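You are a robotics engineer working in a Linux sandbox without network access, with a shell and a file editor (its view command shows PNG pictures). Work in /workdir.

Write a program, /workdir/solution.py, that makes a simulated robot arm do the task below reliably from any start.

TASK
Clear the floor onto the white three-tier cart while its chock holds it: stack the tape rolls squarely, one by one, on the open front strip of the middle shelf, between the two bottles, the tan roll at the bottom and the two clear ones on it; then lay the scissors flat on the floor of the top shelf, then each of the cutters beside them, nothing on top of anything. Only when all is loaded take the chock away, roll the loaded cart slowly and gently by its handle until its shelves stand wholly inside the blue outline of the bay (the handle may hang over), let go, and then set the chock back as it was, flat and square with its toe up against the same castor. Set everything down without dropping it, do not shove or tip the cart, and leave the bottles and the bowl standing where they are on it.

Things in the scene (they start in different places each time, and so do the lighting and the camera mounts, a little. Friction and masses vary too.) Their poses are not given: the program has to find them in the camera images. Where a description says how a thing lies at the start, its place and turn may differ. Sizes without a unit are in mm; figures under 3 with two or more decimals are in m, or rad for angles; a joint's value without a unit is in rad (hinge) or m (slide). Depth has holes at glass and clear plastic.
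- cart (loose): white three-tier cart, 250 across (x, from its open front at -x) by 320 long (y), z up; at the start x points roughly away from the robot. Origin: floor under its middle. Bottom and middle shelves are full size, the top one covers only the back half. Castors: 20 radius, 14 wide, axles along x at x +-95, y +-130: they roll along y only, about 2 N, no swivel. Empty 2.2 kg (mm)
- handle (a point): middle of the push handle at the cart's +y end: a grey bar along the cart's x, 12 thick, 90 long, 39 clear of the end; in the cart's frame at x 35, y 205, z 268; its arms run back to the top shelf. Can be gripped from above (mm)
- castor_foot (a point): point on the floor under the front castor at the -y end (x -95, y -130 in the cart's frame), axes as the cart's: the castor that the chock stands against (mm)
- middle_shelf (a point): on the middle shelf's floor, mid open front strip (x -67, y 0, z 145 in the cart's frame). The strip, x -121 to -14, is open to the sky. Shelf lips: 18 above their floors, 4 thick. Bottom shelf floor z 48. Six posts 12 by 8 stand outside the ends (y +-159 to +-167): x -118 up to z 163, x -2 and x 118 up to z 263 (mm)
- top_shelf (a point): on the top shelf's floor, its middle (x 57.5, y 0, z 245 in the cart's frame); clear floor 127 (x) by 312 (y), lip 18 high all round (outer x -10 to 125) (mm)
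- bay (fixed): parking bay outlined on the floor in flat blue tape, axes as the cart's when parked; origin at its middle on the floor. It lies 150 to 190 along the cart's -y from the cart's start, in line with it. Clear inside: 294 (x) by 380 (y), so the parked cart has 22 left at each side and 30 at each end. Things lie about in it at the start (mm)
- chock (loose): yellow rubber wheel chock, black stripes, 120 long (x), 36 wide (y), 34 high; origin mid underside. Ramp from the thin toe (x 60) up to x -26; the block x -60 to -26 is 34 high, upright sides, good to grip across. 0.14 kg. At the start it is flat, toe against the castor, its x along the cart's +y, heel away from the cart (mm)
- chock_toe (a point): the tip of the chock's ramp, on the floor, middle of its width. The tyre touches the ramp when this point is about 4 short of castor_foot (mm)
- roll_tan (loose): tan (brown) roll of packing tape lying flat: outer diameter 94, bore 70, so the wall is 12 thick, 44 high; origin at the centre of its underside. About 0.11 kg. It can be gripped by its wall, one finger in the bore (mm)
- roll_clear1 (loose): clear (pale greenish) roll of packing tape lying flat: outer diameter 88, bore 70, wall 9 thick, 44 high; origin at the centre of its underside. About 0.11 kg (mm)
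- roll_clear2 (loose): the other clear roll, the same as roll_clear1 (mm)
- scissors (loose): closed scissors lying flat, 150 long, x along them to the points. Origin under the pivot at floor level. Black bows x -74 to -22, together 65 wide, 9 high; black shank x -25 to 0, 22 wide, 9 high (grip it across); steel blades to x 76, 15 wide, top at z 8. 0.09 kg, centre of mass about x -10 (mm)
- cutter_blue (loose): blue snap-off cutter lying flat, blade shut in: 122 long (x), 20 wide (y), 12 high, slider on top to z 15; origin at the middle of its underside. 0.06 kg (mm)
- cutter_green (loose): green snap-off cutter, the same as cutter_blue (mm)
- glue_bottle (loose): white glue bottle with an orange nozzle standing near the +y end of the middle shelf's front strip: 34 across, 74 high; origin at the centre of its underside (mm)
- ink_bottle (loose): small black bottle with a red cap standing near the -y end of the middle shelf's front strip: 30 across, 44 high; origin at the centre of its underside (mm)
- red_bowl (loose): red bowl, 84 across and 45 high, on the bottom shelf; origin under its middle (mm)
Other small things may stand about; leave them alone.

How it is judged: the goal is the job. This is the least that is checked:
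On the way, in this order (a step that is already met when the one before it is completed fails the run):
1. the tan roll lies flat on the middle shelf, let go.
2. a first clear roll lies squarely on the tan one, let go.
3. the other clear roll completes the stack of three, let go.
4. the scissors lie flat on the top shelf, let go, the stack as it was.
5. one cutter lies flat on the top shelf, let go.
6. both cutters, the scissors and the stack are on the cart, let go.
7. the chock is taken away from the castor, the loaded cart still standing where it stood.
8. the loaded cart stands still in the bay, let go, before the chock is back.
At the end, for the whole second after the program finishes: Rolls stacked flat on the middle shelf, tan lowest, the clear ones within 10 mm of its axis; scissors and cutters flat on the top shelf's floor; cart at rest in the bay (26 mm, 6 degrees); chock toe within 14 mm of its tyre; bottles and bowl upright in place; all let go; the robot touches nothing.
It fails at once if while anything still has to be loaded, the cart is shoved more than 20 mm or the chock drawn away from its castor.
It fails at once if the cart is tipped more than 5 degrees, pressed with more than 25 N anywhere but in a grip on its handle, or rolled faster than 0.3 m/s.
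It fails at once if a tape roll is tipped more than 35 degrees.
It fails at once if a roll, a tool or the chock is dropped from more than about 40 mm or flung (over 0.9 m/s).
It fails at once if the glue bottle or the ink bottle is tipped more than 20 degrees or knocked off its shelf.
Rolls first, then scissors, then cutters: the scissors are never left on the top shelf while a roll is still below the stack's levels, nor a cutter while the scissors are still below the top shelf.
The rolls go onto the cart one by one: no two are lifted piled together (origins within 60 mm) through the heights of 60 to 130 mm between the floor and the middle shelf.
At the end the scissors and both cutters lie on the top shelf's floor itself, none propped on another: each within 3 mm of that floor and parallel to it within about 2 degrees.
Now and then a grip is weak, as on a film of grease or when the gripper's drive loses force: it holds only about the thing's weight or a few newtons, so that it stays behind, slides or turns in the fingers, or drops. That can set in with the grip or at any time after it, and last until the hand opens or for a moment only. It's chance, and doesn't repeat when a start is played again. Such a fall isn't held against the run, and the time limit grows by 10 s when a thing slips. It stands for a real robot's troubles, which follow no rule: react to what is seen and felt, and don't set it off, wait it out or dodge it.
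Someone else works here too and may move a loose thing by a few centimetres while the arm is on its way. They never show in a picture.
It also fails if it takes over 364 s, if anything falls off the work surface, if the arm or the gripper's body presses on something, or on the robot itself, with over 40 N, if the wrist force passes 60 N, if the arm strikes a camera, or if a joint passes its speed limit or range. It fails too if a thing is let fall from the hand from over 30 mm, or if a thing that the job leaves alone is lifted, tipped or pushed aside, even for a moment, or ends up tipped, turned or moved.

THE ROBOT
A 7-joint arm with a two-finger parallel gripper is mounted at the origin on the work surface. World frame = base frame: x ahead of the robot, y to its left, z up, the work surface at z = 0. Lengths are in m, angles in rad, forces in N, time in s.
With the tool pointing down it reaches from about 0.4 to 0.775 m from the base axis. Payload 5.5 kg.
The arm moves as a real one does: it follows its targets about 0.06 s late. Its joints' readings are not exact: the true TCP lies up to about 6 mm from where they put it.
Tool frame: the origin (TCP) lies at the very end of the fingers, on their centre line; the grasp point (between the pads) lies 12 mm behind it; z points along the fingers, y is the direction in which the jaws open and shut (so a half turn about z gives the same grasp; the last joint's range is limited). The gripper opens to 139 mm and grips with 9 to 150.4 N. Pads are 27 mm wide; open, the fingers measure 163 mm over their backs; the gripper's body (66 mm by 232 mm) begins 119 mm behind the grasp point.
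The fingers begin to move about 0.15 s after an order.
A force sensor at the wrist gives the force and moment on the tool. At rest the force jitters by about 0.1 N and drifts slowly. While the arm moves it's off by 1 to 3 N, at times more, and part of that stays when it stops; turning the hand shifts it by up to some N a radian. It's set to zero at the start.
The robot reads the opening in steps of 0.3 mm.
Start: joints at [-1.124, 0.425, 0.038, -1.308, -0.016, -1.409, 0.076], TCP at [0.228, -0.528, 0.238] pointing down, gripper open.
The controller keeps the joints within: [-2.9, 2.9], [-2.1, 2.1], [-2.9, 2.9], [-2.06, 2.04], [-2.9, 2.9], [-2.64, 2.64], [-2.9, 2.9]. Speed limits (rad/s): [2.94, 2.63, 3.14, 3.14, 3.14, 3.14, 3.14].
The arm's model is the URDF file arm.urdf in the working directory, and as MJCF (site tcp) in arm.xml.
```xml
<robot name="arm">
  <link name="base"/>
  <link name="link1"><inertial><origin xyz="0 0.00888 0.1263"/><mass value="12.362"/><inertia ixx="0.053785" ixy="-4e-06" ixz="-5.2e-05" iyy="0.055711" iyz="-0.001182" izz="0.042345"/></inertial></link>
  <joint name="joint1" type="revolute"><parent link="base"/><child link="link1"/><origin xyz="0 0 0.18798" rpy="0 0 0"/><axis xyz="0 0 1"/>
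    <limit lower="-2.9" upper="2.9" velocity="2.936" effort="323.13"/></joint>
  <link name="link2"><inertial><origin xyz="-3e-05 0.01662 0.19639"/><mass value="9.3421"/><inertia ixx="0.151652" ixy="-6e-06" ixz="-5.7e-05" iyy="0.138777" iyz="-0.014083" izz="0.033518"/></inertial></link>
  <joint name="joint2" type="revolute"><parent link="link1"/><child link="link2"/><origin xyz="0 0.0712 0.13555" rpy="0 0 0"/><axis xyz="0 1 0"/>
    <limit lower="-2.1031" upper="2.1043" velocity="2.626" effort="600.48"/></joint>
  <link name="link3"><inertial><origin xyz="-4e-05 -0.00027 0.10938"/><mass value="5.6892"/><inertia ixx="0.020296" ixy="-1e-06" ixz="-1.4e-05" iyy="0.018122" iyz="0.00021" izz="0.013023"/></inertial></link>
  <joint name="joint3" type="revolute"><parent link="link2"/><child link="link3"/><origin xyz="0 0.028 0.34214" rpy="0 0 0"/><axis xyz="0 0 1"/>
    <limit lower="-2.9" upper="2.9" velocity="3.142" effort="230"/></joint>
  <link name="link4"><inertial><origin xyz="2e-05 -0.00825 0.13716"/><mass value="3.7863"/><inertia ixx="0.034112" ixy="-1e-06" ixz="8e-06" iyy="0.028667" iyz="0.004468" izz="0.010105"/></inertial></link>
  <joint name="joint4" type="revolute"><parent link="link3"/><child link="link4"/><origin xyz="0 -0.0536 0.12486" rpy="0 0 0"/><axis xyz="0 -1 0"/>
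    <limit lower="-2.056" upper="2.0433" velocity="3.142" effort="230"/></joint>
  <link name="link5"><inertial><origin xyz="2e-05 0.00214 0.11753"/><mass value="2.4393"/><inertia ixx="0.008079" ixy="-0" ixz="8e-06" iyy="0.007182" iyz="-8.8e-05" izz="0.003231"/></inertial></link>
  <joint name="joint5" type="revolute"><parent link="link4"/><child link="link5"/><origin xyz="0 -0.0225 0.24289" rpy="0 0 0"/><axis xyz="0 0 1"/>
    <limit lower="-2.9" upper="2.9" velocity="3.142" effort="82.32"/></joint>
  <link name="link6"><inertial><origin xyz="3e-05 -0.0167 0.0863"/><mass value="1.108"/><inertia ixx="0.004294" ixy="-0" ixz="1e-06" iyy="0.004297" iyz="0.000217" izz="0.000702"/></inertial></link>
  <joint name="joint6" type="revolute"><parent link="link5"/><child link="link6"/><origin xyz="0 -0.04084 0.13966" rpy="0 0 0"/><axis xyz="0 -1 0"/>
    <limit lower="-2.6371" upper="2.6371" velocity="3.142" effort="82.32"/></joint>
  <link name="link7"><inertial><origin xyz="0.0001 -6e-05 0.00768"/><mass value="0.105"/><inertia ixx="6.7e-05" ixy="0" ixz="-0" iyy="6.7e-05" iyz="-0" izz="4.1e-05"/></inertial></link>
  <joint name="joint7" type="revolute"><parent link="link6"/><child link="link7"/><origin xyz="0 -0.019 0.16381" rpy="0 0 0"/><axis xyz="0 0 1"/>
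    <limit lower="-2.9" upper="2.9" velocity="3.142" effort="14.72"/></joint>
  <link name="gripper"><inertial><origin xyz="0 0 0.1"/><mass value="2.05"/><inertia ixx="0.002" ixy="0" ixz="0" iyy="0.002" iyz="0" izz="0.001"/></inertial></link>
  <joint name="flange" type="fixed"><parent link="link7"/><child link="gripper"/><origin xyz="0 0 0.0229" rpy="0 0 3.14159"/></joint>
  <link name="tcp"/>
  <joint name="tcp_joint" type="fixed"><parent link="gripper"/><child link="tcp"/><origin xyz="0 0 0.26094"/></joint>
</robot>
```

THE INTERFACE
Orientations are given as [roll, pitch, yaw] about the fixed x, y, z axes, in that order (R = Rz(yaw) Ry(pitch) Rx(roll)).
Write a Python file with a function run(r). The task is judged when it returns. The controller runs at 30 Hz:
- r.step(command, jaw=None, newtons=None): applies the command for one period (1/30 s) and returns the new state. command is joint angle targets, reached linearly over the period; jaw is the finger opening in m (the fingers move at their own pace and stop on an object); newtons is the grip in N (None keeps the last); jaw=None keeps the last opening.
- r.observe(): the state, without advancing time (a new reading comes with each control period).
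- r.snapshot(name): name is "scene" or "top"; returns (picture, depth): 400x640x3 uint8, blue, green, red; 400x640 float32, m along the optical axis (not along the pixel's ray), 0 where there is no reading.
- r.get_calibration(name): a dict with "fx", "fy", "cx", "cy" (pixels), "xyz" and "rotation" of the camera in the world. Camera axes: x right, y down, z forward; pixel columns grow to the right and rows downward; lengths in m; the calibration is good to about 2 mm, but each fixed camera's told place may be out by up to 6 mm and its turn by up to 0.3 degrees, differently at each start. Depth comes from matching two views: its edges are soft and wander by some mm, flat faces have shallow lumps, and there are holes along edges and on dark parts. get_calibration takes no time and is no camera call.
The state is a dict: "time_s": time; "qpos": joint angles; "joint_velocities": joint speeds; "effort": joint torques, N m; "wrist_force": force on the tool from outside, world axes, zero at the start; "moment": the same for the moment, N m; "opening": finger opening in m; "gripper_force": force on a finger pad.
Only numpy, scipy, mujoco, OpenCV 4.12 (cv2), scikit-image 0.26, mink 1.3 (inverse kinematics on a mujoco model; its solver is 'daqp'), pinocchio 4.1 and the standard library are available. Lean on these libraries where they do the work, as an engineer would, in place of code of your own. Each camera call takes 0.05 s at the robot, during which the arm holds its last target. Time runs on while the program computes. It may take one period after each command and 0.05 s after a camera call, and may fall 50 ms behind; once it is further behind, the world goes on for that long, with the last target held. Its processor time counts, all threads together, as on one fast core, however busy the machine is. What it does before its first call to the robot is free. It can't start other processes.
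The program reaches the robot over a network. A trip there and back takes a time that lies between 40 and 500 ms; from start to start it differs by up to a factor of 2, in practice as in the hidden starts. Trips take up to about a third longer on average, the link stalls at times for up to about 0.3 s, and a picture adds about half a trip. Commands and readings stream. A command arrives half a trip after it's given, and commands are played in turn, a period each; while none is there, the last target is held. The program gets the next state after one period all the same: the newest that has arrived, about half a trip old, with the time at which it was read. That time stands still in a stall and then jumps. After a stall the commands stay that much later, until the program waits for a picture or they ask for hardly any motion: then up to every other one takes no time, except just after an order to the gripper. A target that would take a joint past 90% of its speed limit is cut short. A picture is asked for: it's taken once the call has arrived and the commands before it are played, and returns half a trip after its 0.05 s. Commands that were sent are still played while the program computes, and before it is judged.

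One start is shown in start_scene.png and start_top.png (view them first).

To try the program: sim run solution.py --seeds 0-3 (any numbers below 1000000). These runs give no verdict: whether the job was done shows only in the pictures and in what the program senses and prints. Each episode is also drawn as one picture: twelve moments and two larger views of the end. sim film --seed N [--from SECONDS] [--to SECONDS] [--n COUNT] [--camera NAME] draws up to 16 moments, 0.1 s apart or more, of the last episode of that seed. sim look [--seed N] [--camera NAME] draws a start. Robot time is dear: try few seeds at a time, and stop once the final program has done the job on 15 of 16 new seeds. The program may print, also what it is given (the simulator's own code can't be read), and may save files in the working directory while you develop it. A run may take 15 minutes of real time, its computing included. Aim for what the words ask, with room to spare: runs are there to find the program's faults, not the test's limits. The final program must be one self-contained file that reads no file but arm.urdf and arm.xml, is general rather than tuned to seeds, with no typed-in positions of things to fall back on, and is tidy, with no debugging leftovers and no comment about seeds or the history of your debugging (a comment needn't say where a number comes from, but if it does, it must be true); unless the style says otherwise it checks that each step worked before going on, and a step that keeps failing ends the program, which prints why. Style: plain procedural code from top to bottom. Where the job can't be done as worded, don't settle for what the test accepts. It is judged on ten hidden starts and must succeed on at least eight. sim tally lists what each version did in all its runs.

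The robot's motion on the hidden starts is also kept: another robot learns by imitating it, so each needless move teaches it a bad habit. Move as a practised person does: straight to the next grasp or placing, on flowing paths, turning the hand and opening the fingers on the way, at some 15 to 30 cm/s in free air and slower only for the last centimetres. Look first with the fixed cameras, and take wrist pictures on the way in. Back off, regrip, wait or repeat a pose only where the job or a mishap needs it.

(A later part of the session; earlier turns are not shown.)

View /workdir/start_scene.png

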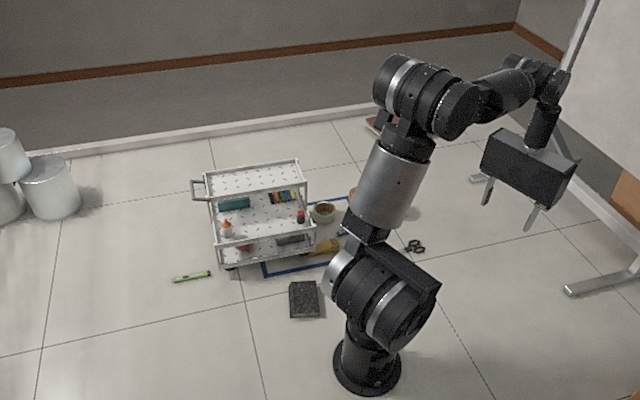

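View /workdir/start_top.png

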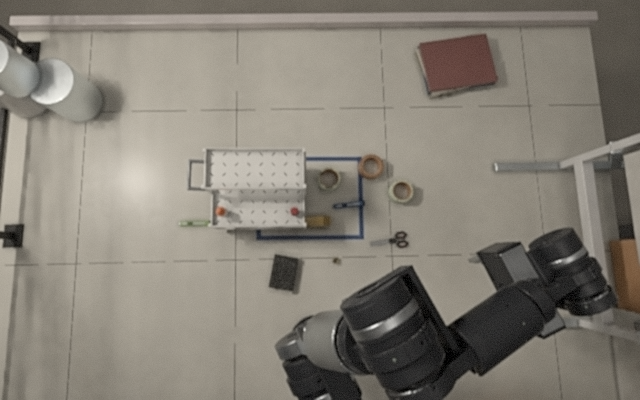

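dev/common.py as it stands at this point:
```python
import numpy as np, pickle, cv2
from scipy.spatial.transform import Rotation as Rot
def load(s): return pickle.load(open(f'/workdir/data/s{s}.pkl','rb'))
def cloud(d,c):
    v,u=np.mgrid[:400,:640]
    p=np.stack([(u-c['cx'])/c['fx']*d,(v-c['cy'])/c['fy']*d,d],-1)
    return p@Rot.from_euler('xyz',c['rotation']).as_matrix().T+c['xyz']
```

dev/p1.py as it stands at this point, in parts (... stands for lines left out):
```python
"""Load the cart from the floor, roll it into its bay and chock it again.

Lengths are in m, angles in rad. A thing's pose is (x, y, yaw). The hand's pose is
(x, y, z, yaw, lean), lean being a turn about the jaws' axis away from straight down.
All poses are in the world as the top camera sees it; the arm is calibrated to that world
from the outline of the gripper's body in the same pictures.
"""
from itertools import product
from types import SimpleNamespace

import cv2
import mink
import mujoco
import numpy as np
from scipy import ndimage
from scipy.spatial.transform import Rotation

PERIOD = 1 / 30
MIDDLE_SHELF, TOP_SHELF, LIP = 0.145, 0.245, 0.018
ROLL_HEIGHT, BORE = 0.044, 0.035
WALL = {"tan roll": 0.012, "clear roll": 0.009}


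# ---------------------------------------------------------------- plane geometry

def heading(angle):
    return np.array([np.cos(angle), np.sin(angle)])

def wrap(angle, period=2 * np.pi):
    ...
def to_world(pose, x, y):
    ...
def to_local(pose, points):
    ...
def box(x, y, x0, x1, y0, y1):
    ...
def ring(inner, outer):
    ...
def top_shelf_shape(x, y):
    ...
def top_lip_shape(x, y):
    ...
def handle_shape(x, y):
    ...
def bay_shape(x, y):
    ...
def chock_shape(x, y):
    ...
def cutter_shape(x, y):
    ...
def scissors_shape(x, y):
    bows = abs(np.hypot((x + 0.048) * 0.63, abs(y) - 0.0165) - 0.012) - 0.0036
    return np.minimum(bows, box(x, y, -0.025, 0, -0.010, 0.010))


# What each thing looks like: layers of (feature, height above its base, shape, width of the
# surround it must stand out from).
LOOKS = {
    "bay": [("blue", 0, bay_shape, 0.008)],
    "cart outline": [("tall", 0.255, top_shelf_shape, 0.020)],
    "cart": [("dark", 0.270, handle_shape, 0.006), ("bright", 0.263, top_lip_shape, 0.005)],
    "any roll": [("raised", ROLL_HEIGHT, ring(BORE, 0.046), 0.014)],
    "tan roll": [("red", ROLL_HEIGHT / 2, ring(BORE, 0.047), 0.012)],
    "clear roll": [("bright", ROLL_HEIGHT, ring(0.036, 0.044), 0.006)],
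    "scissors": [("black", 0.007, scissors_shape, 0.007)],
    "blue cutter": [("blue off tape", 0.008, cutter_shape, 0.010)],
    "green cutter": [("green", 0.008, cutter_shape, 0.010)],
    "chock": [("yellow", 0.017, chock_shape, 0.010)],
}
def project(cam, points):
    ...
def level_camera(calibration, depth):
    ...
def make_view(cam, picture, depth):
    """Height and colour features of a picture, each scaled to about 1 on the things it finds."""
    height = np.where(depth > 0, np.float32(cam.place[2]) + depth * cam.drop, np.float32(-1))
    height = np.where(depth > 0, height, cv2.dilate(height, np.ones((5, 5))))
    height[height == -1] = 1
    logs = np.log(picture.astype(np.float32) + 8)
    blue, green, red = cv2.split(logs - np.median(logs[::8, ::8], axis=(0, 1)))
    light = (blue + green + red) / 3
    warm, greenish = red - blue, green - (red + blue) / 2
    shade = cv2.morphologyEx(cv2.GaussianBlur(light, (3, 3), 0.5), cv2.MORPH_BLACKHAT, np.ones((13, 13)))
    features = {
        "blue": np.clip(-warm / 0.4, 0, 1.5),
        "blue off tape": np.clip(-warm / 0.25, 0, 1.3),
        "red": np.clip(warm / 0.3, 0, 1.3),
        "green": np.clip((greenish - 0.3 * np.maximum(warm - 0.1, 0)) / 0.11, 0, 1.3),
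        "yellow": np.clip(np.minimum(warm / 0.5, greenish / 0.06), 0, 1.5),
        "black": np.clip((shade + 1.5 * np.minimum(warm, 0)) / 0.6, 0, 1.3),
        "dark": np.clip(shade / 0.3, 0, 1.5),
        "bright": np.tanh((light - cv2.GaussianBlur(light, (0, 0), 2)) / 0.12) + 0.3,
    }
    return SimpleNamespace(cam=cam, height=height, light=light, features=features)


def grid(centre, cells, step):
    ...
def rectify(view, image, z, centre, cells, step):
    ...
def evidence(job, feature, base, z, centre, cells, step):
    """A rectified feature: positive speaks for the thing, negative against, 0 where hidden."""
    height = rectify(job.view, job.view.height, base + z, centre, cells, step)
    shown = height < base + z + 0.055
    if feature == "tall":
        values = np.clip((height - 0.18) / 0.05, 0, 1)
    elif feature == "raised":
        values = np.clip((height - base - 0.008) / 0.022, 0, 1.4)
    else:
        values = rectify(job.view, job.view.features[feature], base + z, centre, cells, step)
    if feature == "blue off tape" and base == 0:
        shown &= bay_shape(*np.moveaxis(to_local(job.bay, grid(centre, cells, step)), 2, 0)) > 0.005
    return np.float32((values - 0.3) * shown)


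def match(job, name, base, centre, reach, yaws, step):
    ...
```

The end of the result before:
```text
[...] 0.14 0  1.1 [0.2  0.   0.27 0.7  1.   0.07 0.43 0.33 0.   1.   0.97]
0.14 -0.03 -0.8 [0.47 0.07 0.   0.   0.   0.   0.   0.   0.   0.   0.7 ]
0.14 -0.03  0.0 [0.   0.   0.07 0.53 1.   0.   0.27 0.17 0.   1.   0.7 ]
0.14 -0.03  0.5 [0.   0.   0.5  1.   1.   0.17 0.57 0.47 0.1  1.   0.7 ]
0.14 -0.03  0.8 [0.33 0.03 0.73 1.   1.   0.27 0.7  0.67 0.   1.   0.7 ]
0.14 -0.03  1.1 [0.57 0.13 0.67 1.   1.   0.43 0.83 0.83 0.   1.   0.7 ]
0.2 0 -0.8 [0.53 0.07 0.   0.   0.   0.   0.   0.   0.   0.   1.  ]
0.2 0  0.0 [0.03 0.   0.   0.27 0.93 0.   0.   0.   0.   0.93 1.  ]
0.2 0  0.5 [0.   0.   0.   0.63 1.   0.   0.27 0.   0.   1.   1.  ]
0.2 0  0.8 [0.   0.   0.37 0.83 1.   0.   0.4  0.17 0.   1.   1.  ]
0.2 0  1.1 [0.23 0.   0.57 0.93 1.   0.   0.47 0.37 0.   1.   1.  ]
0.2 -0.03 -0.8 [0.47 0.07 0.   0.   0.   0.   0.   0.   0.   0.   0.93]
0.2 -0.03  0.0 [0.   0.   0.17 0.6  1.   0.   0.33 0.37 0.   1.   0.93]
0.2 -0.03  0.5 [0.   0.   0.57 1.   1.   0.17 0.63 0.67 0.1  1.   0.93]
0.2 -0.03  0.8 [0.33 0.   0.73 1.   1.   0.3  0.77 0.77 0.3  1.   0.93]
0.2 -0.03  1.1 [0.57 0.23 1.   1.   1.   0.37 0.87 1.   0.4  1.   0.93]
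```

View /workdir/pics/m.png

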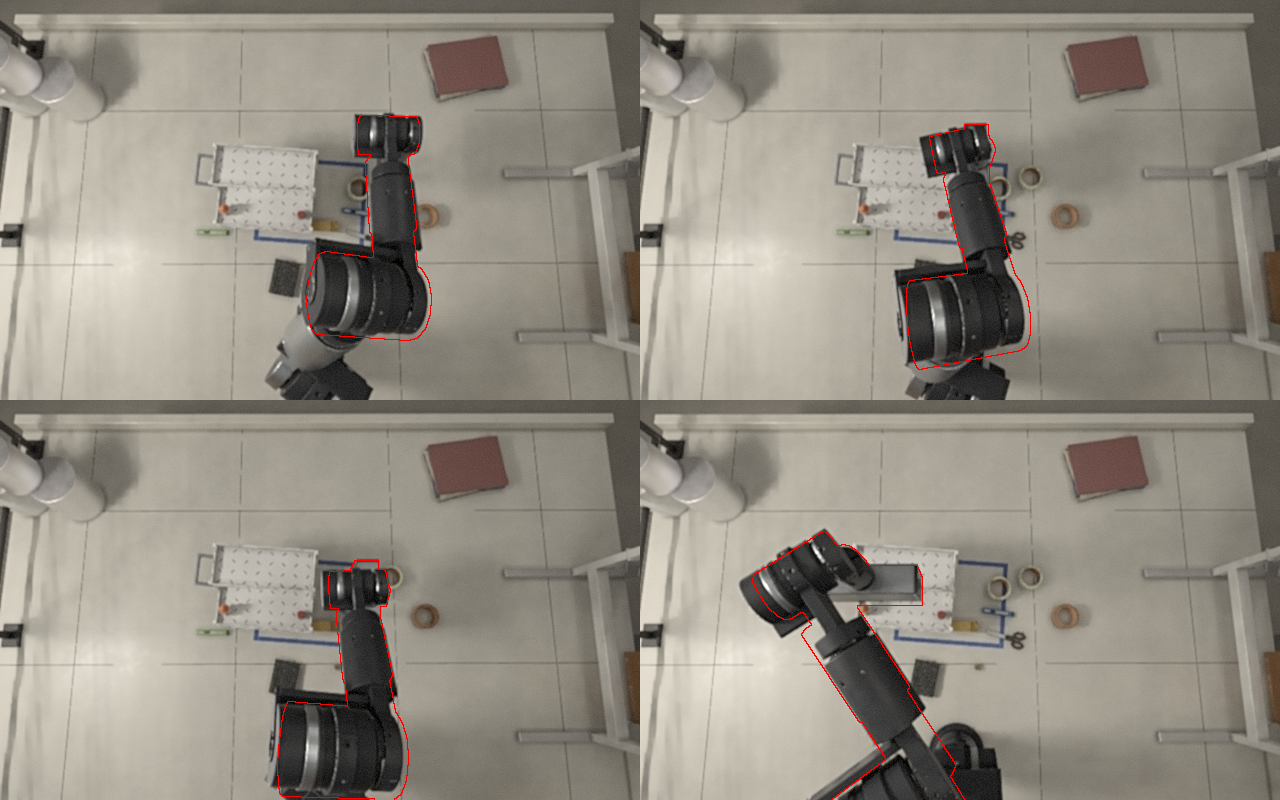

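```bash
cd /workdir/dev; python - <<'E'
s=open('p1.py').read()
s=s.replace('''(x, y, z, yaw, lean), lean being a turn about the jaws' axis away from straight down.
''','''(x, y, z, yaw, lean, elbow): lean tips the fingers about the jaws' axis, elbow is joint 3.
''')
s=s.replace('''MIDDLE_SHELF, TOP_SHELF, LIP = 0.145, 0.245, 0.018
ROLL_HEIGHT, BORE = 0.044, 0.035
WALL = {"tan roll": 0.012, "clear roll": 0.009}
''','''SPEED, ACCELERATION = 0.28, 0.7
ELBOW = 0.7                 # swung to the right, the arm leaves the cart in the camera's view
SHOULDER = np.array([0, 0, 0.3235])
HAND_LENGTH, STRETCH = 0.448, 0.838     # wrist to TCP; furthest the wrist goes from the shoulder
WORKSPACE = np.array([0.55, 0.0]), 0.6  # middle and half width of the floor that is searched
FIRM, LIGHT = 30, 9         # grips in N: to carry, and to let a thing yield as it is set down
TRIES = 4

MIDDLE_SHELF, TOP_SHELF, OVER_CART = 0.145, 0.245, 0.300
ROLL_HEIGHT, BORE = 0.044, 0.035
STACK_X = -0.066
CHOCKED = -0.095, -0.194    # the chock's origin in the cart's frame when it touches the tyre
# Width between the pads, opening on the way in, and height of the fingertips over the base.
GRIPS = {
    "tan roll": (0.012, 0.040, 0.019),
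    "clear roll": (0.009, 0.037, 0.019),
    "scissors": (0.022, 0.044, 0.0015),
    "blue cutter": (0.020, 0.046, 0.003),
    "green cutter": (0.020, 0.046, 0.003),
    "chock": (0.036, 0.062, 0.010),
    "handle": (0.012, 0.038, 0.254),
}
# The cart as boxes in its frame: x0, x1, y0, y1, top.
CART_BOXES = [(-0.125, 0.125, -0.167, 0.167, 0.163), (-0.010, 0.125, -0.167, 0.167, 0.263),
              (-0.010, 0.080, 0.160, 0.211, 0.274)]
''')
s=s.replace('''"any roll": [("raised", ROLL_HEIGHT,''','''"any roll": [("raised", 0.030,''').replace('("red", ROLL_HEIGHT / 2,','("red", 0.026,')
s=s.replace('''np.clip(np.minimum(warm / 0.5, greenish / 0.06), 0, 1.5)''','''np.clip(np.minimum(warm / 0.7, greenish / 0.06), 0, 1.5)''')
s=s.replace('''    shown = height < base + z + 0.055
''','''    shown = ndimage.maximum_filter(height, 2 * int(0.005 / step) + 1) < base + z + 0.06
''').replace('''    if feature == "blue off tape" and base == 0:''','''    if feature != "bright":
        values = values * (height > base - 0.03)
    if feature == "blue off tape" and base == 0:''')
s+='''

def find(job, name, base, centre, reach):
    """A loose thing lying flat at height base within reach of centre, or None."""
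    if "roll" in name:
        pose, score = match(job, "any roll", base, centre, reach, [0], 0.003)
        tan = match(job, "tan roll", base, pose, 0.008, [0], 0.002)[1] > 0.28
        if score < 0.38:
            return None
        if tan != (name == "tan roll"):
            others = SimpleNamespace(view=SimpleNamespace(**vars(job.view)))
            pixel = project(job.view.cam, np.array([*pose[:2], base + 0.03])).astype(int)
            others.view.height = cv2.circle(job.view.height.copy(), pixel, 15, 1, -1)
            return find(others, name, base, centre, reach)
        pose, score = match(job, name, base, pose, 0.008, [0], 0.001)
    else:
        yaws = np.arange(0, 2 * np.pi if name == "scissors" else np.pi, np.pi / 12)
        pose, _ = match(job, name, base, centre, reach, yaws, 0.004)
        pose, score = match(job, name, base, pose, 0.008, pose[2] + np.linspace(-0.18, 0.18, 13), 0.001)
    if score < (0.42 if name == "scissors" else 0.2):
        return None
    return SimpleNamespace(name=name, pose=pose, base=base)


def find_anywhere(job, name):
    shelves = [TOP_SHELF, MIDDLE_SHELF]
    if name == "clear roll":
        shelves = [MIDDLE_SHELF + level * ROLL_HEIGHT for level in (2, 1, 0)]
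    thing = find(job, name, 0, *WORKSPACE)
    for base in shelves:
        thing = thing or find(job, name, base, job.cart, 0.15)
    if not thing:
        raise RuntimeError(f"the {name} is nowhere to be seen lying flat")
    return thing


def find_cart(job, centre, reach, yaws):
    pose, score = match(job, "cart outline", 0, centre, reach, yaws, 0.005)
    if score < 0.3:
        raise RuntimeError("the cart is not to be seen")
    pose, _ = match(job, "cart", 0, pose, 0.014, pose[2] + np.linspace(-0.045, 0.045, 7), 0.002)
    return match(job, "cart", 0, pose, 0.003, pose[2] + np.linspace(-0.008, 0.008, 5), 0.001)[0]


def find_bay(job):
    guess = to_world(job.cart, 0, -0.17)
    pose, _ = match(job, "bay", 0, guess, 0.04, [job.cart[2]], 0.003)
    pose, score = match(job, "bay", 0, pose, 0.003, pose[2] + np.linspace(-0.012, 0.012, 7), 0.0015)
    if score < 0.07:
        raise RuntimeError("the bay is not to be seen")
    return pose


def floor_clutter(job, centre):
    """Points near centre where something stands up from the floor."""
    height = cv2.blur(rectify(job.view, job.view.height, 0.03, centre, 40, 0.004), (3, 3))
    return grid(centre, 40, 0.004)[(height > 0.02) & (ndimage.maximum_filter(height, 9) < 0.1)]


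# ---------------------------------------------------------------- the arm and its calibration

def frame(job, q, name="tcp", kind="site"):
    job.probe.update(q)
    matrix = job.probe.get_transform_frame_to_world(name, kind).as_matrix()
    return matrix[:3, 3], matrix[:3, :3]


def sensitivity(config, point):
    """How a point of the hand moves with the calibration: a shift and seven joint offsets."""
    jacobian = np.zeros((3, 7))
    mujoco.mj_jac(config.model, config.data, jacobian, None, point, config.model.body("gripper").id)
    return np.hstack([np.eye(3), jacobian])


def hand_error(job):
    """Where the TCP is, less where the joints put it: x and y as seen, z as felt."""
    tcp = job.arm.data.site("tcp").xpos
    return np.append((sensitivity(job.arm, tcp) @ job.calibration)[:2], -job.floor)


def hand_place(job):
    return frame(job, job.state["qpos"])[0] + hand_error(job)


def calibrate_hand(job):
    """Measure the outline of the gripper's body in the last picture and refit the calibration."""
    view, half = job.view, np.array([0.0315, 0.114, 0.062])
    tcp, turn = frame(job, job.state["qpos"])
    middle = tcp - 0.205 * turn[:, 2]
    eye = (view.cam.place - middle) @ turn / half
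    shifts = np.linspace(-6, 6, 61)
    for axis, side1, side2 in product(range(3), (-1, 1), (-1, 1)):
        if (eye[(axis + 1) % 3] * side1 > 1) == (eye[(axis + 2) % 3] * side2 > 1):
            continue
        for along in np.linspace(-0.8, 0.8, int(half[axis] / 0.005)):
            point = middle + turn @ (np.roll([along, side1, side2], axis) * half)
            pixel = project(view.cam, point)
            slope = (project(view.cam, point + 1e-4 * np.eye(3)) - pixel).T / 1e-4
            normal = (slope @ turn[:, axis])[::-1] * (1, -1)
            normal *= np.sign(normal @ (pixel - project(view.cam, middle))) / np.linalg.norm(normal)
            line = (pixel + shifts[:, None] * normal).T[::-1]
            light = np.exp(ndimage.map_coordinates(view.light, line, order=1, mode="nearest"))
            rise = ndimage.gaussian_filter1d(light, 3, order=1)
            covered = ndimage.map_coordinates(view.height, line, order=0, cval=1).max() > middle[2] + 0.1
            if rise.max() > 0.012 and not covered:
                row = normal @ slope @ sensitivity(job.probe, point)
                job.edges.append(np.append(row, shifts[rise.argmax()]))
    if not job.edges:
        return
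    before = hand_error(job)
    rows, seen = np.array(job.edges)[:, :-1], np.array(job.edges)[:, -1]
    prior = np.diag(np.array([0.004] * 3 + [0.002] * 7) ** -2)
    for scale in np.geomspace(4, 0.5, 10):
        weights = 1 / (1 + ((seen - rows @ job.calibration) / scale) ** 2)
        job.calibration = np.linalg.solve(rows.T * weights @ rows + prior, rows.T * weights @ seen)
    job.pose[:3] += hand_error(job) - before


def look(job):
    job.view = make_view(job.view.cam, *job.robot.snapshot("top"))
    job.state = job.robot.observe()
    calibrate_hand(job)


def solve(job, config, pose, rounds):
    turn = mink.SO3.from_rpy_radians(np.pi, -pose[4], pose[3])
    job.tasks[0].set_target(mink.SE3.from_rotation_and_translation(turn, pose[:3] - hand_error(job)))
    job.tasks[1].set_target(np.eye(7)[2] * pose[5])
    for _ in range(rounds):
        velocity = mink.solve_ik(config, job.tasks, 1, "daqp", 1e-5)
        config.integrate_inplace(velocity, 0.3 / max(0.3, abs(velocity).max()))
    return config.q


def hand_pose(xy, z, yaw, lean=0.0):
    return np.array([xy[0], xy[1], z, yaw, lean, ELBOW])


def in_reach(pose):
    back = np.append(-np.sin(pose[4]) * heading(pose[3]), np.cos(pose[4]))
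    return np.linalg.norm(pose[:3] + HAND_LENGTH * back - SHOULDER) <= STRETCH


def drum(axis, radius, start, end, offset=(0, 0, 0)):
    return np.array([np.roll([along, *radius * heading(angle)], axis) + offset
                     for along in (start, end) for angle in np.arange(12) * np.pi / 6])


# Rough hulls of the parts of the arm that get in the top camera's way, in their links' frames.
HULLS = [("gripper", np.array(list(product((-0.033, 0.033), (-0.116, 0.116), (-0.005, 0.118))))),
         ("link6", drum(2, 0.034, 0.04, 0.19, (0, -0.019, 0))), ("link6", drum(1, 0.044, -0.035, 0.115)),
         ("link5", drum(2, 0.044, -0.1, 0.06)), ("link5", drum(2, 0.025, 0, 0.12)),
         ("link4", drum(1, 0.078, -0.03, 0.15))]


def share_in_view(job, pose, points):
    """The share of the points that the top camera would see with the hand at pose."""
    job.probe.update(job.arm.q)
    q = solve(job, job.probe, pose, 9)
    hidden = np.zeros(job.view.height.shape, np.uint8)
    for link, hull in HULLS:
        place, turn = frame(job, q, link, "body")
        cv2.fillConvexPoly(hidden, cv2.convexHull(np.int32(project(job.view.cam, hull @ turn.T + place))), 1)
    hidden = cv2.dilate(hidden, np.ones((7, 7)))
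    return 1 - ndimage.map_coordinates(hidden, project(job.view.cam, points).T[::-1], order=0).mean()


# ---------------------------------------------------------------- moving and feeling

def send(job, pose):
    job.pose = np.array(pose)
    job.state = job.robot.step(solve(job, job.arm, job.pose, 2), job.jaw, job.grip)
    job.forces.append(job.state["wrist_force"])


def hold(job, seconds):
    for _ in range(round(seconds / PERIOD)):
        send(job, job.pose)


def trajectory(waypoints, speed, landing):
    """Poses, one a period, along the waypoints with rounded corners, from rest to rest.

    With landing, the last centimetres are slow."""
    scale = np.array([1, 1, 1, 0.15, 0.3, 0.2])
    corners = [waypoints[0] * scale]
    for point in waypoints[1:]:
        if np.linalg.norm(point * scale - corners[-1]) > 0.0005:
            corners.append(point * scale)
    if len(corners) == 1:
        return []
    path, u = [corners[0]], np.linspace(0, 1, 60)[:, None]
    for before, corner, after in zip(corners, corners[1:], corners[2:]):
        legs = [(end - corner) * min(0.49, 0.06 / np.linalg.norm(end - corner)) for end in (before, after)]
        path.extend(corner + (1 - u) ** 2 * legs[0] + u ** 2 * legs[1])
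    path = np.array(path + [corners[-1]])
    lengths = np.append(0, np.linalg.norm(np.diff(path, axis=0), axis=1).cumsum())
    curve = make_interp_spline(lengths, path, k=1)
    s, ds = np.linspace(0, lengths[-1], int(lengths[-1] / 0.002) + 8, retstep=True)
    bend = np.linalg.norm(np.gradient(np.gradient(curve(s), ds, axis=0), ds, axis=0), axis=1)
    limit = np.minimum(speed, np.sqrt(1.5 * ACCELERATION / (bend + 1e-6)))
    if landing:
        limit = np.minimum(limit, 0.015 + 3 * (s[-1] - s))
    limit[[0, -1]] = 0
    pace = np.sqrt((limit ** 2 + 2 * ACCELERATION * abs(s - s[:, None])).min(axis=1))
    times = np.append(0, (2 * ds / (pace[1:] + pace[:-1])).cumsum())
    progress = np.interp(np.arange(0, times[-1] + 2 * PERIOD, PERIOD), times, s)
    return curve(ndimage.uniform_filter1d(progress, 3, mode="nearest")) / scale


def lost_grip(job):
    return job.held is not None and job.state["opening"] < job.held - 0.005


def move(job, waypoints, speed=SPEED, landing=False):
    """Follow the waypoints. Returns "done", or "lost" or "touched" if that ended it early."""
    for pose in trajectory([job.pose, *waypoints], speed, landing):
        send(job, pose)
        if lost_grip(job):
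            return "lost"
        close = np.linalg.norm(pose[:3] - waypoints[-1][:3]) < 0.03
        if landing and close and job.forces[-1][2] - np.median(job.forces[-45:], axis=0)[2] > 6:
            send(job, [*pose[:2], hand_place(job)[2], *pose[3:]])
            return "touched"
    return "done"


def touch_down(job, depth):
    """Creep down by up to depth until something bears the hand. Returns whether it did.

    The target stays close to the last reading, which bounds the force however late that is."""
    lowest = job.pose[2] - depth
    unloaded = np.median(job.forces[-20:], axis=0)[2]
    for _ in range(round(4 / PERIOD)):
        pose, z = job.pose.copy(), hand_place(job)[2]
        if job.forces[-1][2] - unloaded > 2.2:
            send(job, [*pose[:2], z, *pose[3:]])
            return True
        if z < lowest + 0.0005 or lost_grip(job):
            break
        pose[2] = min(pose[2], max(pose[2] - 0.008 * PERIOD, z - 0.0018, lowest))
        send(job, pose)
    return False


def close_on(job, name):
    """Shut the fingers. Returns whether they stopped at the thing's width."""
    job.jaw, job.grip = 0.0, FIRM
    for _ in range(round(2 / PERIOD)):
        before = job.state
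        send(job, job.pose)
        opening = job.state["opening"]
        still = job.state["time_s"] > before["time_s"] and abs(opening - before["opening"]) < 0.0004
        if opening < 0.003 or still and job.state["gripper_force"] > FIRM / 2:
            break
    if abs(opening - GRIPS[name][0] - 0.002) < 0.006:
        job.held = min(opening, GRIPS[name][0])
    return job.held is not None


def let_go(job, room=0.014):
    job.jaw, job.held = max(job.state["opening"], job.held or 0) + room, None
    for _ in range(round(2 / PERIOD)):
        send(job, job.pose)
        if job.state["opening"] > job.jaw - 0.7 * room:
            return
    raise RuntimeError("the fingers do not open")


def route(job, goal, cruise=OVER_CART, margin=0.06, lane=0.125):
    """Waypoints from the hand's pose to goal that cross the cart at the height cruise.

    The hand climbs and sinks at least margin off the cart's ends, and passes them at a
    cart x of no more than lane. It turns only while its body is clear of the cart."""
    ends = to_local(job.cart, [job.pose, goal])
    sides = [np.sign(y) * (abs(y) > 0.167) for y in ends[:, 1]]
    halves = []
    for pose, (x, y), other, side in zip((job.pose, goal), ends, ends[::-1], sides):
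        points = [(x, y, max(pose[2], cruise))]
        if side and pose[2] < TOP_SHELF:
            gate = side * (0.167 + margin)
            near = abs(y) < 0.3 or side > 0
            points = [(x, side * max(abs(y), 0.225), max(pose[2], 0.16 if near else 0.1))]
            if sides[0] != sides[1]:
                gate_x = x + (other[0] - x) * np.clip((gate - y) / (other[1] - y), 0, 1)
                points.append((min(gate_x, lane, -0.06 if side > 0 else lane), gate, cruise))
        halves.append([hand_pose(to_world(job.cart, x, y), z, *pose[3:5]) for x, y, z in points])
    way = np.array(halves[0] + halves[1][::-1])
    gone = np.append(0, np.linalg.norm(np.diff(way[:, :3], axis=0), axis=1).cumsum() + 1e-9)
    way[:, 3:] = job.pose[3:] + (goal - job.pose)[3:] * (gone / gone[-1])[:, None]
    for point in way:
        while not in_reach(point) and point[0] > 0:
            point[0] -= 0.002
    return [*way, goal]


# ---------------------------------------------------------------- picking up

def clearance(job, thing, grasp, clutter):
    """The least room that the open fingers and the gripper's body have at a grasp."""
    def outline(half_x, half_y):
        return np.array([to_world(grasp[[0, 1, 3]], x, y)
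                         for x in (-half_x, half_x) for y in np.linspace(-half_y, half_y, 15)])
    fingers, body = outline(0.0135, GRIPS[thing.name][1] / 2 + 0.012), outline(0.033, 0.116)
    room = cdist(fingers, clutter).min(initial=1)
    for points, z in ((fingers, grasp[2]), (body, grasp[2] + 0.131)):
        x, y = to_local(job.cart, points).T
        for *sides, top in CART_BOXES:
            if top > max(z - 0.01, thing.base + 0.02):
                room = min(room, box(x, y, *sides).min())
    return room


def stacking_yaw(job, roll, grasp):
    """The hand's yaw for stacking: the outer finger keeps off the front lip and the top shelf."""
    x, y = to_local(job.cart, grasp) - to_local(job.cart, roll.pose)
    walls = np.radians(np.arange(75, 111 if roll.name == "tan roll" else 181, 5))
    yaws = grasp[3] + wrap(np.append(walls, -walls) - np.arctan2(y, x))
    return min(yaws, key=lambda yaw: abs(yaw - grasp[3]) + 1.1 * abs(yaw - job.cart[2] - np.pi / 2))


def plan_grasp(job, thing):
    """The hand's pose for gripping a thing: with room around it, and with little turning."""
    width, _, height = GRIPS[thing.name]
    z, across = thing.base + height, job.cart[2] + np.pi / 2
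    clutter = floor_clutter(job, thing.pose)
    if "roll" in thing.name:
        clutter = clutter[np.linalg.norm(clutter - thing.pose[:2], axis=1) > 0.062]
        options = []
        for yaw, side in product(across + np.radians(np.arange(-195, 31, 15)), (-1, 1)):
            grasp = hand_pose(thing.pose[:2] + side * (BORE + width / 2) * heading(yaw + np.pi / 2), z, yaw)
            end = stacking_yaw(job, thing, grasp)
            turning = abs(yaw - job.pose[3]) + 1.05 * abs(end - yaw) + abs(end - across)
            if -2 < end < 2.2:
                options.append((turning, grasp))
    else:
        own = to_local(thing.pose, clutter)
        clutter = clutter[box(*own.T, -0.075, 0.075, -0.032, 0.032) > 0]
        spots = {"scissors": [-0.008], "chock": [-0.043]}.get(thing.name, np.linspace(-0.045, 0.045, 19))
        yaw = across + wrap(thing.pose[2] - across + 0.3, np.pi) - 0.3
        options = [(50 * abs(x), hand_pose(to_world(thing.pose, x, 0), z, yaw)) for x in spots]
    rated = [(cost, clearance(job, thing, grasp, clutter), grasp) for cost, grasp in options if in_reach(grasp)]
    rated = [(cost + 400 * max(0, 0.016 - room), grasp) for cost, room, grasp in rated if room > 0.002]
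    if not rated:
        raise RuntimeError(f"the hand cannot get at the {thing.name}")
    return min(rated, key=lambda option: option[0])[1]


def go_and_look(job, thing):
    """Bring the hand as near over a thing as leaves it in the camera's view, and take a picture."""
    grasp = plan_grasp(job, thing)
    _, z, shape, _ = LOOKS[thing.name][0]
    own = grid((0, 0), 13, 0.006).reshape(-1, 2)
    points = np.array([[*to_world(thing.pose, x, y), thing.base + z] for x, y in own[shape(*own.T) < 0.004]])
    outward = np.sign(to_local(job.cart, grasp)[1]) * heading(job.cart[2] + np.pi / 2)
    for aside in np.arange(0, 0.17, 0.015):
        stop = hand_pose(grasp[:2] + aside * outward, OVER_CART + 0.01 if thing.base else 0.16, grasp[3])
        if share_in_view(job, stop, points) > 0.85:
            break
    way = route(job, stop, max(OVER_CART, min(job.pose[2] + 0.055, 0.315)))
    move(job, way, opening=GRIPS[thing.name][1])
    look(job)


def stand_back(job):
    """After a mishap: take the arm out of the camera's view of the floor and the cart, and look."""
    job.held = None
    move(job, route(job, hand_pose(to_world(job.bay, -0.15, -0.45), 0.22, job.pose[3])), opening=0.04)
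    look(job)


def find_again(job, thing):
    """The thing as it lies now. If it has been moved, the hand follows it for a clear look."""
    for _ in range(TRIES):
        seen = find(job, thing.name, thing.base, thing.pose, 0.065)
        if seen and np.linalg.norm(seen.pose[:2] - thing.pose[:2]) < 0.012:
            return seen
        print(f"The {thing.name} has moved.")
        if not seen:
            stand_back(job)
        thing = seen or find_anywhere(job, thing.name)
        go_and_look(job, thing)
    raise RuntimeError(f"the {thing.name} cannot be pinned down")


def pick_up(job, thing):
    """Go down from the looking pose and grip. Returns whether the thing is in the hand."""
    grasp = plan_grasp(job, thing)
    feel_floor = thing.name == "scissors" and thing.base == 0 and not job.floor
    above = grasp + UP * min(0.085, job.pose[2] - grasp[2])
    if move(job, [above, grasp + UP * 0.005 * feel_floor], landing=True) != "done":
        return False
    if feel_floor:
        if not touch_down(job, 0.016):
            raise RuntimeError("the fingertips do not find the floor")
        job.floor, job.pose[2] = job.pose[2], 0.0
        send(job, grasp)
    if close_on(job, thing.name):
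        return True
    let_go(job, 0.02)
    return False


def set_down(job, way):
    """Carry the held thing along way, ease it onto what is at the end, and let go."""
    outcome = move(job, [*way[:-1], way[-1] + UP * 0.003], landing=True)
    if outcome == "lost":
        return False
    if outcome == "done":
        touch_down(job, 0.009)
    let_go(job)
    return True


# ---------------------------------------------------------------- loading

def tool_place(job, index):
    """Where a tool goes on the top shelf, in the cart's frame: the cutters flank the blades."""
    if index == 3:
        return 0.0575, -0.058 * job.blades
    return 0.0575 + (0.027 if index == 4 else -0.027), 0.062 * job.blades


def load(job, index, thing):
    """Move one thing to its place on the cart. Returns whether it stayed in the hand."""
    if not pick_up(job, thing):
        return False
    grasp = job.pose.copy()
    if index < 3:
        base = MIDDLE_SHELF + index * ROLL_HEIGHT
        place = job.stack if index else to_world(job.cart, STACK_X, 0)
        turn = stacking_yaw(job, thing, grasp) - grasp[3]
        passage = dict(cruise=max(base + 0.055, 0.24), margin=0.115, lane=-0.085)
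    else:
        base = TOP_SHELF
        turn = job.cart[2] + np.pi / 2 - grasp[3]
        if index == 3:
            job.blades = np.sign(np.sin(thing.pose[2] + turn - job.cart[2]))
        place = to_world(job.cart, *tool_place(job, index))
        passage = dict(margin=0.11)
    placed = np.append(place, thing.pose[2] + turn)
    goal = hand_pose(to_world(placed, *to_local(thing.pose, grasp)), grasp[2] - thing.base + base, grasp[3] + turn)
    if index < 3:
        passage["lane"] = to_local(job.cart, goal)[0] - 0.025
    return set_down(job, route(job, goal, **passage))


def count_loaded(job, things, expected):
    """How many of the first expected things the last picture shows in their places, in order."""
    rolls = 0
    for level in reversed(range(min(expected, 3))):
        middle = to_world(job.cart, STACK_X, 0)
        roll = find(job, things[level].name, MIDDLE_SHELF + level * ROLL_HEIGHT, middle, 0.04)
        if roll and level == 0 and abs(to_local(job.cart, roll.pose)[0] - STACK_X) < 0.009:
            job.stack = roll.pose[:2]
        if roll and job.stack is not None and np.linalg.norm(roll.pose[:2] - job.stack) < 0.007:
            rolls = level + 1
            break
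    if rolls < 3:
        return rolls
    for index in range(3, expected):
        if not find(job, things[index].name, TOP_SHELF, to_world(job.cart, *tool_place(job, index)), 0.012):
            return index
    return expected


def load_cart(job, things):
    """Load the things in order. Ends with the hand near the chock and the load checked."""
    loaded, failures = 0, [0] * len(things)
    go_and_look(job, things[0])
    while loaded < len(things):
        expected = loaded + 1
        if load(job, loaded, find_again(job, things[loaded])):
            go_and_look(job, [*things, chock_at(job.cart)][expected])
            if count_loaded(job, things, expected) == expected:
                loaded = expected
                continue
        stand_back(job)
        loaded = count_loaded(job, things, expected)
        if loaded < expected:
            name = things[loaded].name
            print(f"The {name} is not in its place.")
            failures[loaded] += 1
            if failures[loaded] == TRIES:
                raise RuntimeError(f"the {name} could not be loaded in {TRIES} tries")
            things[loaded] = find_anywhere(job, name)
        go_and_look(job, [*things, chock_at(job.cart)][loaded])


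# ---------------------------------------------------------------- chock and cart

def chock_at(cart, gap=0.0):
    """The chock lying square, gap short of the castor of a cart at that pose."""
    pose = np.append(to_world(cart, CHOCKED[0], CHOCKED[1] - gap), cart[2] + np.pi / 2)
    return SimpleNamespace(name="chock", pose=pose, base=0)


def find_chock(job, near):
    chock = find(job, "chock", 0, near, 0.08) or find_anywhere(job, "chock")
    chock.pose[2] = job.cart[2] + np.pi / 2 + wrap(chock.pose[2] - job.cart[2] - np.pi / 2, np.pi)
    return chock


def track_cart(job):
    job.cart = find_cart(job, job.cart, 0.2, job.cart[2] + np.linspace(-0.08, 0.08, 5))


def remove_chock(job):
    """Draw the chock straight back to beyond the bay. Ends with the hand over the handle."""
    aside = chock_at(job.bay, CHOCK_ASIDE)
    back = np.append(-heading(aside.pose[2]), np.zeros(4))
    for _ in range(TRIES):
        if pick_up(job, find_chock(job, chock_at(job.cart).pose)):
            goal = plan_grasp(job, aside)
            if set_down(job, [job.pose + 0.05 * back + 0.012 * UP, goal + 0.022 * UP, goal]):
                go_to_handle(job)
                if to_local(job.bay, find_chock(job, aside.pose).pose)[1] < CHOCKED[1] - 0.03:
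                    return
        print("The chock is not out of the way.")
        stand_back(job)
        go_and_look(job, find_chock(job, aside.pose))
    raise RuntimeError(f"the chock could not be taken away in {TRIES} tries")


def handle_grasp(cart):
    """The hand's pose on the handle, leaning no more than the arm's reach demands."""
    for lean in np.arange(0, 0.5, 0.02):
        grasp = hand_pose(to_world(cart, 0.032, 0.205), GRIPS["handle"][2], cart[2], lean)
        if in_reach(grasp + 0.07 * UP):
            return grasp
    raise RuntimeError("the handle is out of reach")


def go_to_handle(job):
    move(job, route(job, handle_grasp(job.cart) + 0.05 * UP, OVER_CART + 0.015, 0.09), opening=GRIPS["handle"][1])
    look(job)
    track_cart(job)


def park_cart(job):
    """Roll the cart into the bay by its handle. Ends with the hand near the chock."""
    chock = find_chock(job, chock_at(job.bay, CHOCK_ASIDE).pose)
    for _ in range(TRIES):
        grasp = handle_grasp(job.cart)
        if move(job, [grasp + 0.045 * UP, grasp], landing=True) == "done":
            if close_on(job, "handle"):
                run_in = -to_local(job.bay, job.cart)[1] * heading((job.cart[2] + job.bay[2] + np.pi) / 2)
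                if move(job, [grasp + np.append(run_in, np.zeros(4))], speed=0.07, landing=True) == "done":
                    job.cart[:2] += run_in
            let_go(job, 0.022)
        go_and_look(job, chock)
        track_cart(job)
        corners = [to_world(job.cart, x, y) for x, y in product((-0.125, 0.125), (-0.16, 0.16))]
        if (abs(to_local(job.bay, corners)) < (0.140, 0.178)).all():
            return
        print("The cart is not well inside the bay.")
        go_to_handle(job)
    raise RuntimeError(f"the cart could not be parked in {TRIES} tries")


def replace_chock(job):
    """Slide the chock in under the shelf, landing it as its ramp meets the tyre."""
    chock = find_chock(job, chock_at(job.bay, CHOCK_ASIDE).pose)
    for _ in range(TRIES):
        home = chock_at(job.cart)
        back = np.append(-heading(home.pose[2]), np.zeros(4))
        if pick_up(job, chock):
            goal = plan_grasp(job, home)
            move(job, [job.pose + 0.007 * UP, goal + 0.04 * back + 0.007 * UP, goal + 0.01 * back, goal], landing=True)
            let_go(job, 0.02)
        go_and_look(job, home)
        track_cart(job)
        chock = find_chock(job, home.pose)
        home = chock_at(job.cart)
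        if (abs(to_local(home.pose, chock.pose)) < 0.008).all() and abs(chock.pose[2] - home.pose[2]) < 0.12:
            return
        print("The chock is not square against the castor.")
    raise RuntimeError(f"the chock could not be set back in {TRIES} tries")


# ---------------------------------------------------------------- the job

def run(r):
    cv2.setNumThreads(1)
    model = mujoco.MjModel.from_xml_path("arm.xml")
    job = SimpleNamespace(
        robot=r, arm=mink.Configuration(model), probe=mink.Configuration(model),
        tasks=[mink.FrameTask("tcp", "site", 1, 0.5), mink.PostureTask(model, 0.1 * np.eye(7)[2])],
        calibration=np.zeros(10), edges=[], floor=0.0, forces=[],
        jaw=None, grip=FIRM, held=None, stack=None, blades=1)
    job.state = r.observe()
    job.arm.update(job.state["qpos"])
    tcp, turn = frame(job, job.state["qpos"])
    job.pose = np.array([*tcp, np.arctan2(turn[1, 0], turn[0, 0]), 0, job.state["qpos"][2]])

    picture, depth = r.snapshot("top")
    job.view = make_view(level_camera(r.get_calibration("top"), depth), picture, depth)
    calibrate_hand(job)
    try:
        job.cart = find_cart(job, WORKSPACE[0], 0.4, np.linspace(-0.4, 0.4, 17))
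        job.bay = find_bay(job)
        load_cart(job, find_load(job))
        remove_chock(job)
        park_cart(job)
        replace_chock(job)
        print("The cart is loaded, parked and chocked.")
    except RuntimeError as reason:
        print(f"Stopped: {reason}.")
'''
s=s.replace('from scipy.spatial.transform','from scipy.interpolate import make_interp_spline\nfrom scipy.spatial.distance import cdist\nfrom scipy.spatial.transform')
s=s.replace('TRIES = 4\n','TRIES = 4\nUP = np.eye(6)[2]\n').replace("touches the tyre\n","touches the tyre\nCHOCK_ASIDE = 0.085         # how far short of that it waits while the cart rolls in\n")
s=s.replace('''            others = SimpleNamespace(view=SimpleNamespace(**vars(job.view)))
            pixel = project(job.view.cam, np.array([*pose[:2], base + 0.03])).astype(int)
            others.view.height = cv2.circle(job.view.height.copy(), pixel, 15, 1, -1)
            return find(others, name, base, centre, reach)
''','''            return find(without_roll(job, pose, base), name, base, centre, reach)
''').replace('''def find(job, name''','''def without_roll(job, pose, base):
    """A copy of the job in whose picture the roll at pose counts as hidden."""
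    pixel = project(job.view.cam, np.array([*pose[:2], base + 0.03])).astype(int)
    other = copy(job)
    other.view = copy(job.view)
    other.view.height = cv2.circle(job.view.height.copy(), pixel, 14, 1, -1)
    return other


def find(job, name''').replace('from itertools','from copy import copy\nfrom itertools')
s=s.replace('''def tool_place(''','''def find_load(job):
    """The six things on the floor, in the order of loading."""
    clear = find_anywhere(job, "clear roll")
    rolls = [clear, find_anywhere(without_roll(job, clear.pose, 0), "clear roll")]
    cutters = [find_anywhere(job, "blue cutter"), find_anywhere(job, "green cutter")]
    for pair in (rolls, cutters):
        pair.sort(key=lambda thing: to_local(job.cart, thing.pose)[1])
    return [find_anywhere(job, "tan roll"), *rolls, find_anywhere(job, "scissors"), *cutters]


def tool_place(''')
s=s.replace('''def move(job, waypoints, speed=SPEED, landing=False):
    """Follow the waypoints. Returns "done", or "lost" or "touched" if that ended it early."""
    for pose in trajectory([job.pose, *waypoints], speed, landing):
        send(job, pose)
        if lost_grip(job):
            return "lost"
        close = np.linalg.norm(pose[:3] - waypoints[-1][:3]) < 0.03
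''','''def move(job, waypoints, speed=SPEED, landing=False, opening=None):
    """Follow the waypoints, setting the fingers to opening once they are under way.

    Returns "done", or "lost" or "touched" if that ended the move early."""
    start = job.pose
    for pose in trajectory([start, *waypoints], speed, landing):
        close = np.linalg.norm(pose[:3] - waypoints[-1][:3]) < 0.03
        if opening and np.linalg.norm(pose[:3] - start[:3]) > 0.045:
            job.jaw = opening
        if landing and close and job.held:
            job.grip = LIGHT
        stride = pose - job.pose
        send(job, pose)
        if lost_grip(job):
            for share in np.linspace(0.85, 0, 6):
                send(job, job.pose + share * stride)
            return "lost"
''')
open('../solution.py','w').write(s)
E
cat > wrap.py <<'E'

# ---- development wrapper
import pickle as _pk, os as _os
np.set_printoptions(precision=1,suppress=True,linewidth=200)
_run=run
class _R:
    def __init__(s,r):
        s.r=r; s.log=[]; s.cal=r.get_calibration('top'); s.t=0
        s.f=open('/workdir/data/run_%d.pkl'%(s.cal['xyz'][0]*1e9),'wb'); print('LOG',s.f.name); s.put('cal',s.cal)
    def put(s,*a): _pk.dump(a,s.f); s.f.flush()
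    def observe(s): return s.r.observe()
    def get_calibration(s,n): return s.r.get_calibration(n)
    def step(s,q,j=None,n=None):
        st=s.r.step(q,j,n); s.t=st['time_s']; s.put('step',q,j,n,st); return st
    def snapshot(s,n):
        o=s.r.snapshot(n); s.put('snap',n,o,s.r.observe()); return o
def _trace(name,show):
    f=globals()[name]
    def g(job,*a,**k):
        o=f(job,*a,**k); m=show(job,a,o)
        if m is not None: print('%5.1f'%job.robot.t,name,*m)
        job.robot.put('ev',name,job.robot.t)
        return o
    globals()[name]=g
_trace('find',lambda j,a,o:(a[0],round(a[1],3),o and to_local(j.cart,o.pose)*1e3,o and round(np.degrees(o.pose[2]-j.cart[2]))))
_trace('calibrate_hand',lambda j,a,o:(len(j.edges),hand_error(j)*1e3))
_trace('find_cart',lambda j,a,o:(o*1e3,to_local(j.bay,o)*1e3 if hasattr(j,'bay') else ''))
_trace('move',lambda j,a,o:None if o=='done' else (o,j.pose*1e3))
_trace('touch_down',lambda j,a,o:(o,round(j.pose[2]*1e3,1),'err',(hand_place(j)-j.pose[:3])*1e3))
_trace('close_on',lambda j,a,o:(a[0],o,round(j.state['opening']*1e3,1),round(j.state['gripper_force']),'yaw',round(np.degrees(j.pose[3])),'at',to_local(j.cart,j.pose)*1e3,'err',(hand_place(j)-j.pose[:3])*1e3))
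def run(r): _run(_R(r))
E
cat > go.sh <<'E'
#!/bin/bash
cd /workdir; cat solution.py dev/wrap.py > dev/traced.py
sim run dev/traced.py --seeds $1 > dev/last.log
python - <<'P'
import re,os
t=open('/workdir/dev/last.log').read()
for b in re.split(r'(?m)^(?=seed \d+:)',t):
    m=re.match(r'seed (\d+):',b); f=re.search(r'LOG (\S+)',b)
    if m: open(f'/workdir/data/r{m[1]}.log','w').write(b)
    if m and f: os.rename(f[1],f'/workdir/data/r{m[1]}.pkl')
P
E
chmod +x go.sh
cat > dry2.py <<'E'
# kinematic dry run on the captured starts: clearances, joint ranges and speeds
import sys,os,time; sys.path[:0]=['/workdir','/workdir/dev']; os.chdir('/workdir')
import solution as S, numpy as np; from common import load
from types import SimpleNamespace as NS
np.set_printoptions(precision=2,suppress=True,linewidth=200)
class R:
    def __init__(s,D): s.D=D; s.q=np.array([-1.1244,.4254,.0377,-1.309,-.0155,-1.4088,.0764]); s.Q=[s.q]; s.o=.139
    def observe(s): return dict(qpos=s.q.copy(),wrist_force=np.zeros(3),opening=s.o,time_s=len(s.Q)/30,gripper_force=30)
    def step(s,q,j=None,n=None):
        s.q=q.copy(); s.Q.append(s.q)
        if j: s.o=j
        return s.observe()
    def snapshot(s,n): return s.D[n][0]
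    def get_calibration(s,n): return s.D[n+'_cal']
G=NS(pts=None,name='',worst={})
def close_on(job,name): job.jaw=0; job.held=job.robot.o=S.GRIPS[name][0]; job.state=job.robot.observe(); G.name=name; return True
def touch(job,d): job.pose[2]-=.003 if job.held else .0064; return True
_p=S.pick_up
def pick(job,t):
    o=_p(job,t); g=S.grid((0,0),20,.004).reshape(-1,2)
    d=np.hypot(*g.T)-.047 if 'roll' in t.name else np.minimum(S.box(*g.T,-.074,-.022,-.033,.033),S.box(*g.T,-.03,.076,-.008,.008)) if t.name=='scissors' else S.box(*g.T,-.061,.061,-.01,.01)
    G.pts=S.to_local(job.pose[[0,1,3]],[S.to_world(t.pose,*p) for p in g[(d<0)&(d>-.005)]]); G.h=job.pose[2]; return o
_s=S.send
def send(job,p):
    _s(job,p); p=job.pose; A=np.array([S.heading(p[3]),S.heading(p[3]+np.pi/2)])
    ol=lambda a,b:np.array([(x,y) for x in(-a,0,a) for y in np.linspace(-b,b,25)])
    L=[('body',ol(.033,.116),p[2]+.131)]
    if abs(S.to_local(job.cart,p)[0]-.032)>.006 or p[2]<.25: L+=[('fing',ol(.0135,job.robot.o/2+.012),p[2])]
    if job.held and G.name not in('chock','handle'): L+=[('obj',G.pts,p[2]-G.h)]
    B=[(-.125,-.121,-.167,.167,.163),(-.125,.125,-.167,-.156,.163),(-.125,.125,.156,.167,.163),(-.01,-.006,-.167,.167,.263),(.121,.125,-.167,.167,.263),(-.01,.125,-.167,-.156,.263),(-.01,.125,.156,.167,.263),S.CART_BOXES[2],(-.09,-.045,-.15,-.105,.189),(-.09,-.045,.105,.15,.219)]
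    for n,P,z in L:
        x,y=S.to_local(job.cart,P@A+p[:2]).T; c=[max(S.box(x,y,*b[:4]).min(),z-b[4]) for b in B]; k=(G.name,n,bool(job.held))
        if min(c)<G.worst.get(k,(.013*1e3,))[0]/1e3: G.worst[k]=(round(min(c)*1e3,1).item(),int(np.argmin(c)))
    e=np.linalg.norm(S.hand_place(job)-p[:3]); G.e=max(G.e,e)
S.send=send; S.pick_up=pick; S.close_on=close_on; S.touch_down=touch; S.count_loaded=lambda j,t,e:e; S.look=lambda j:None; S.track_cart=lambda j:None
S.find_chock=lambda j,n:NS(name='chock',pose=n.copy(),base=0)
for s in range(12):
    G.worst={};G.e=0;G.name=''; r=R(load(s)); t=time.process_time(); S.run(r); Q=np.array(r.Q)
    print(s,'T',round(len(Q)/30,1),'ik',round(G.e*1e3,2),'v',abs(np.diff(Q,axis=0)).max(0)*30,'q4',Q[:,3].min().round(2),Q[:,3].max().round(2),'q7',Q[:,6].min().round(2),Q[:,6].max().round(2)); print('  ',G.worst)
E
python dry2.py
```

```text
Traceback (most recent call last):
  File "/workdir/dev/dry2.py", line 38, in <module>
    G.worst={};G.e=0;G.name=''; r=R(load(s)); t=time.process_time(); S.run(r); Q=np.array(r.Q)
                                                                     ~~~~~^^^
  File "/workdir/solution.py", line 852, in run
    load_cart(job, find_load(job))
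    ~~~~~~~~~^^^^^^^^^^^^^^^^^^^^^
  File "/workdir/solution.py", line 723, in load_cart
    if load(job, loaded, find_again(job, things[loaded])):
       ~~~~^^^^^^^^^^^^^^^^^^^^^^^^^^^^^^^^^^^^^^^^^^^^^^
  File "/workdir/solution.py", line 692, in load
    goal = hand_pose(to_world(placed, *to_local(thing.pose, grasp)), grasp[2] - thing.base + base, grasp[3] + turn)
                     ~~~~~~~~^^^^^^^^^^^^^^^^^^^^^^^^^^^^^^^^^^^^^^
  File "/workdir/solution.py", line 62, in to_world
    return pose[:2] + x * heading(pose[2]) + y * heading(pose[2] + np.pi / 2)
                                  ~~~~^^^
IndexError: index 2 is out of bounds for axis 0 with size 2
```

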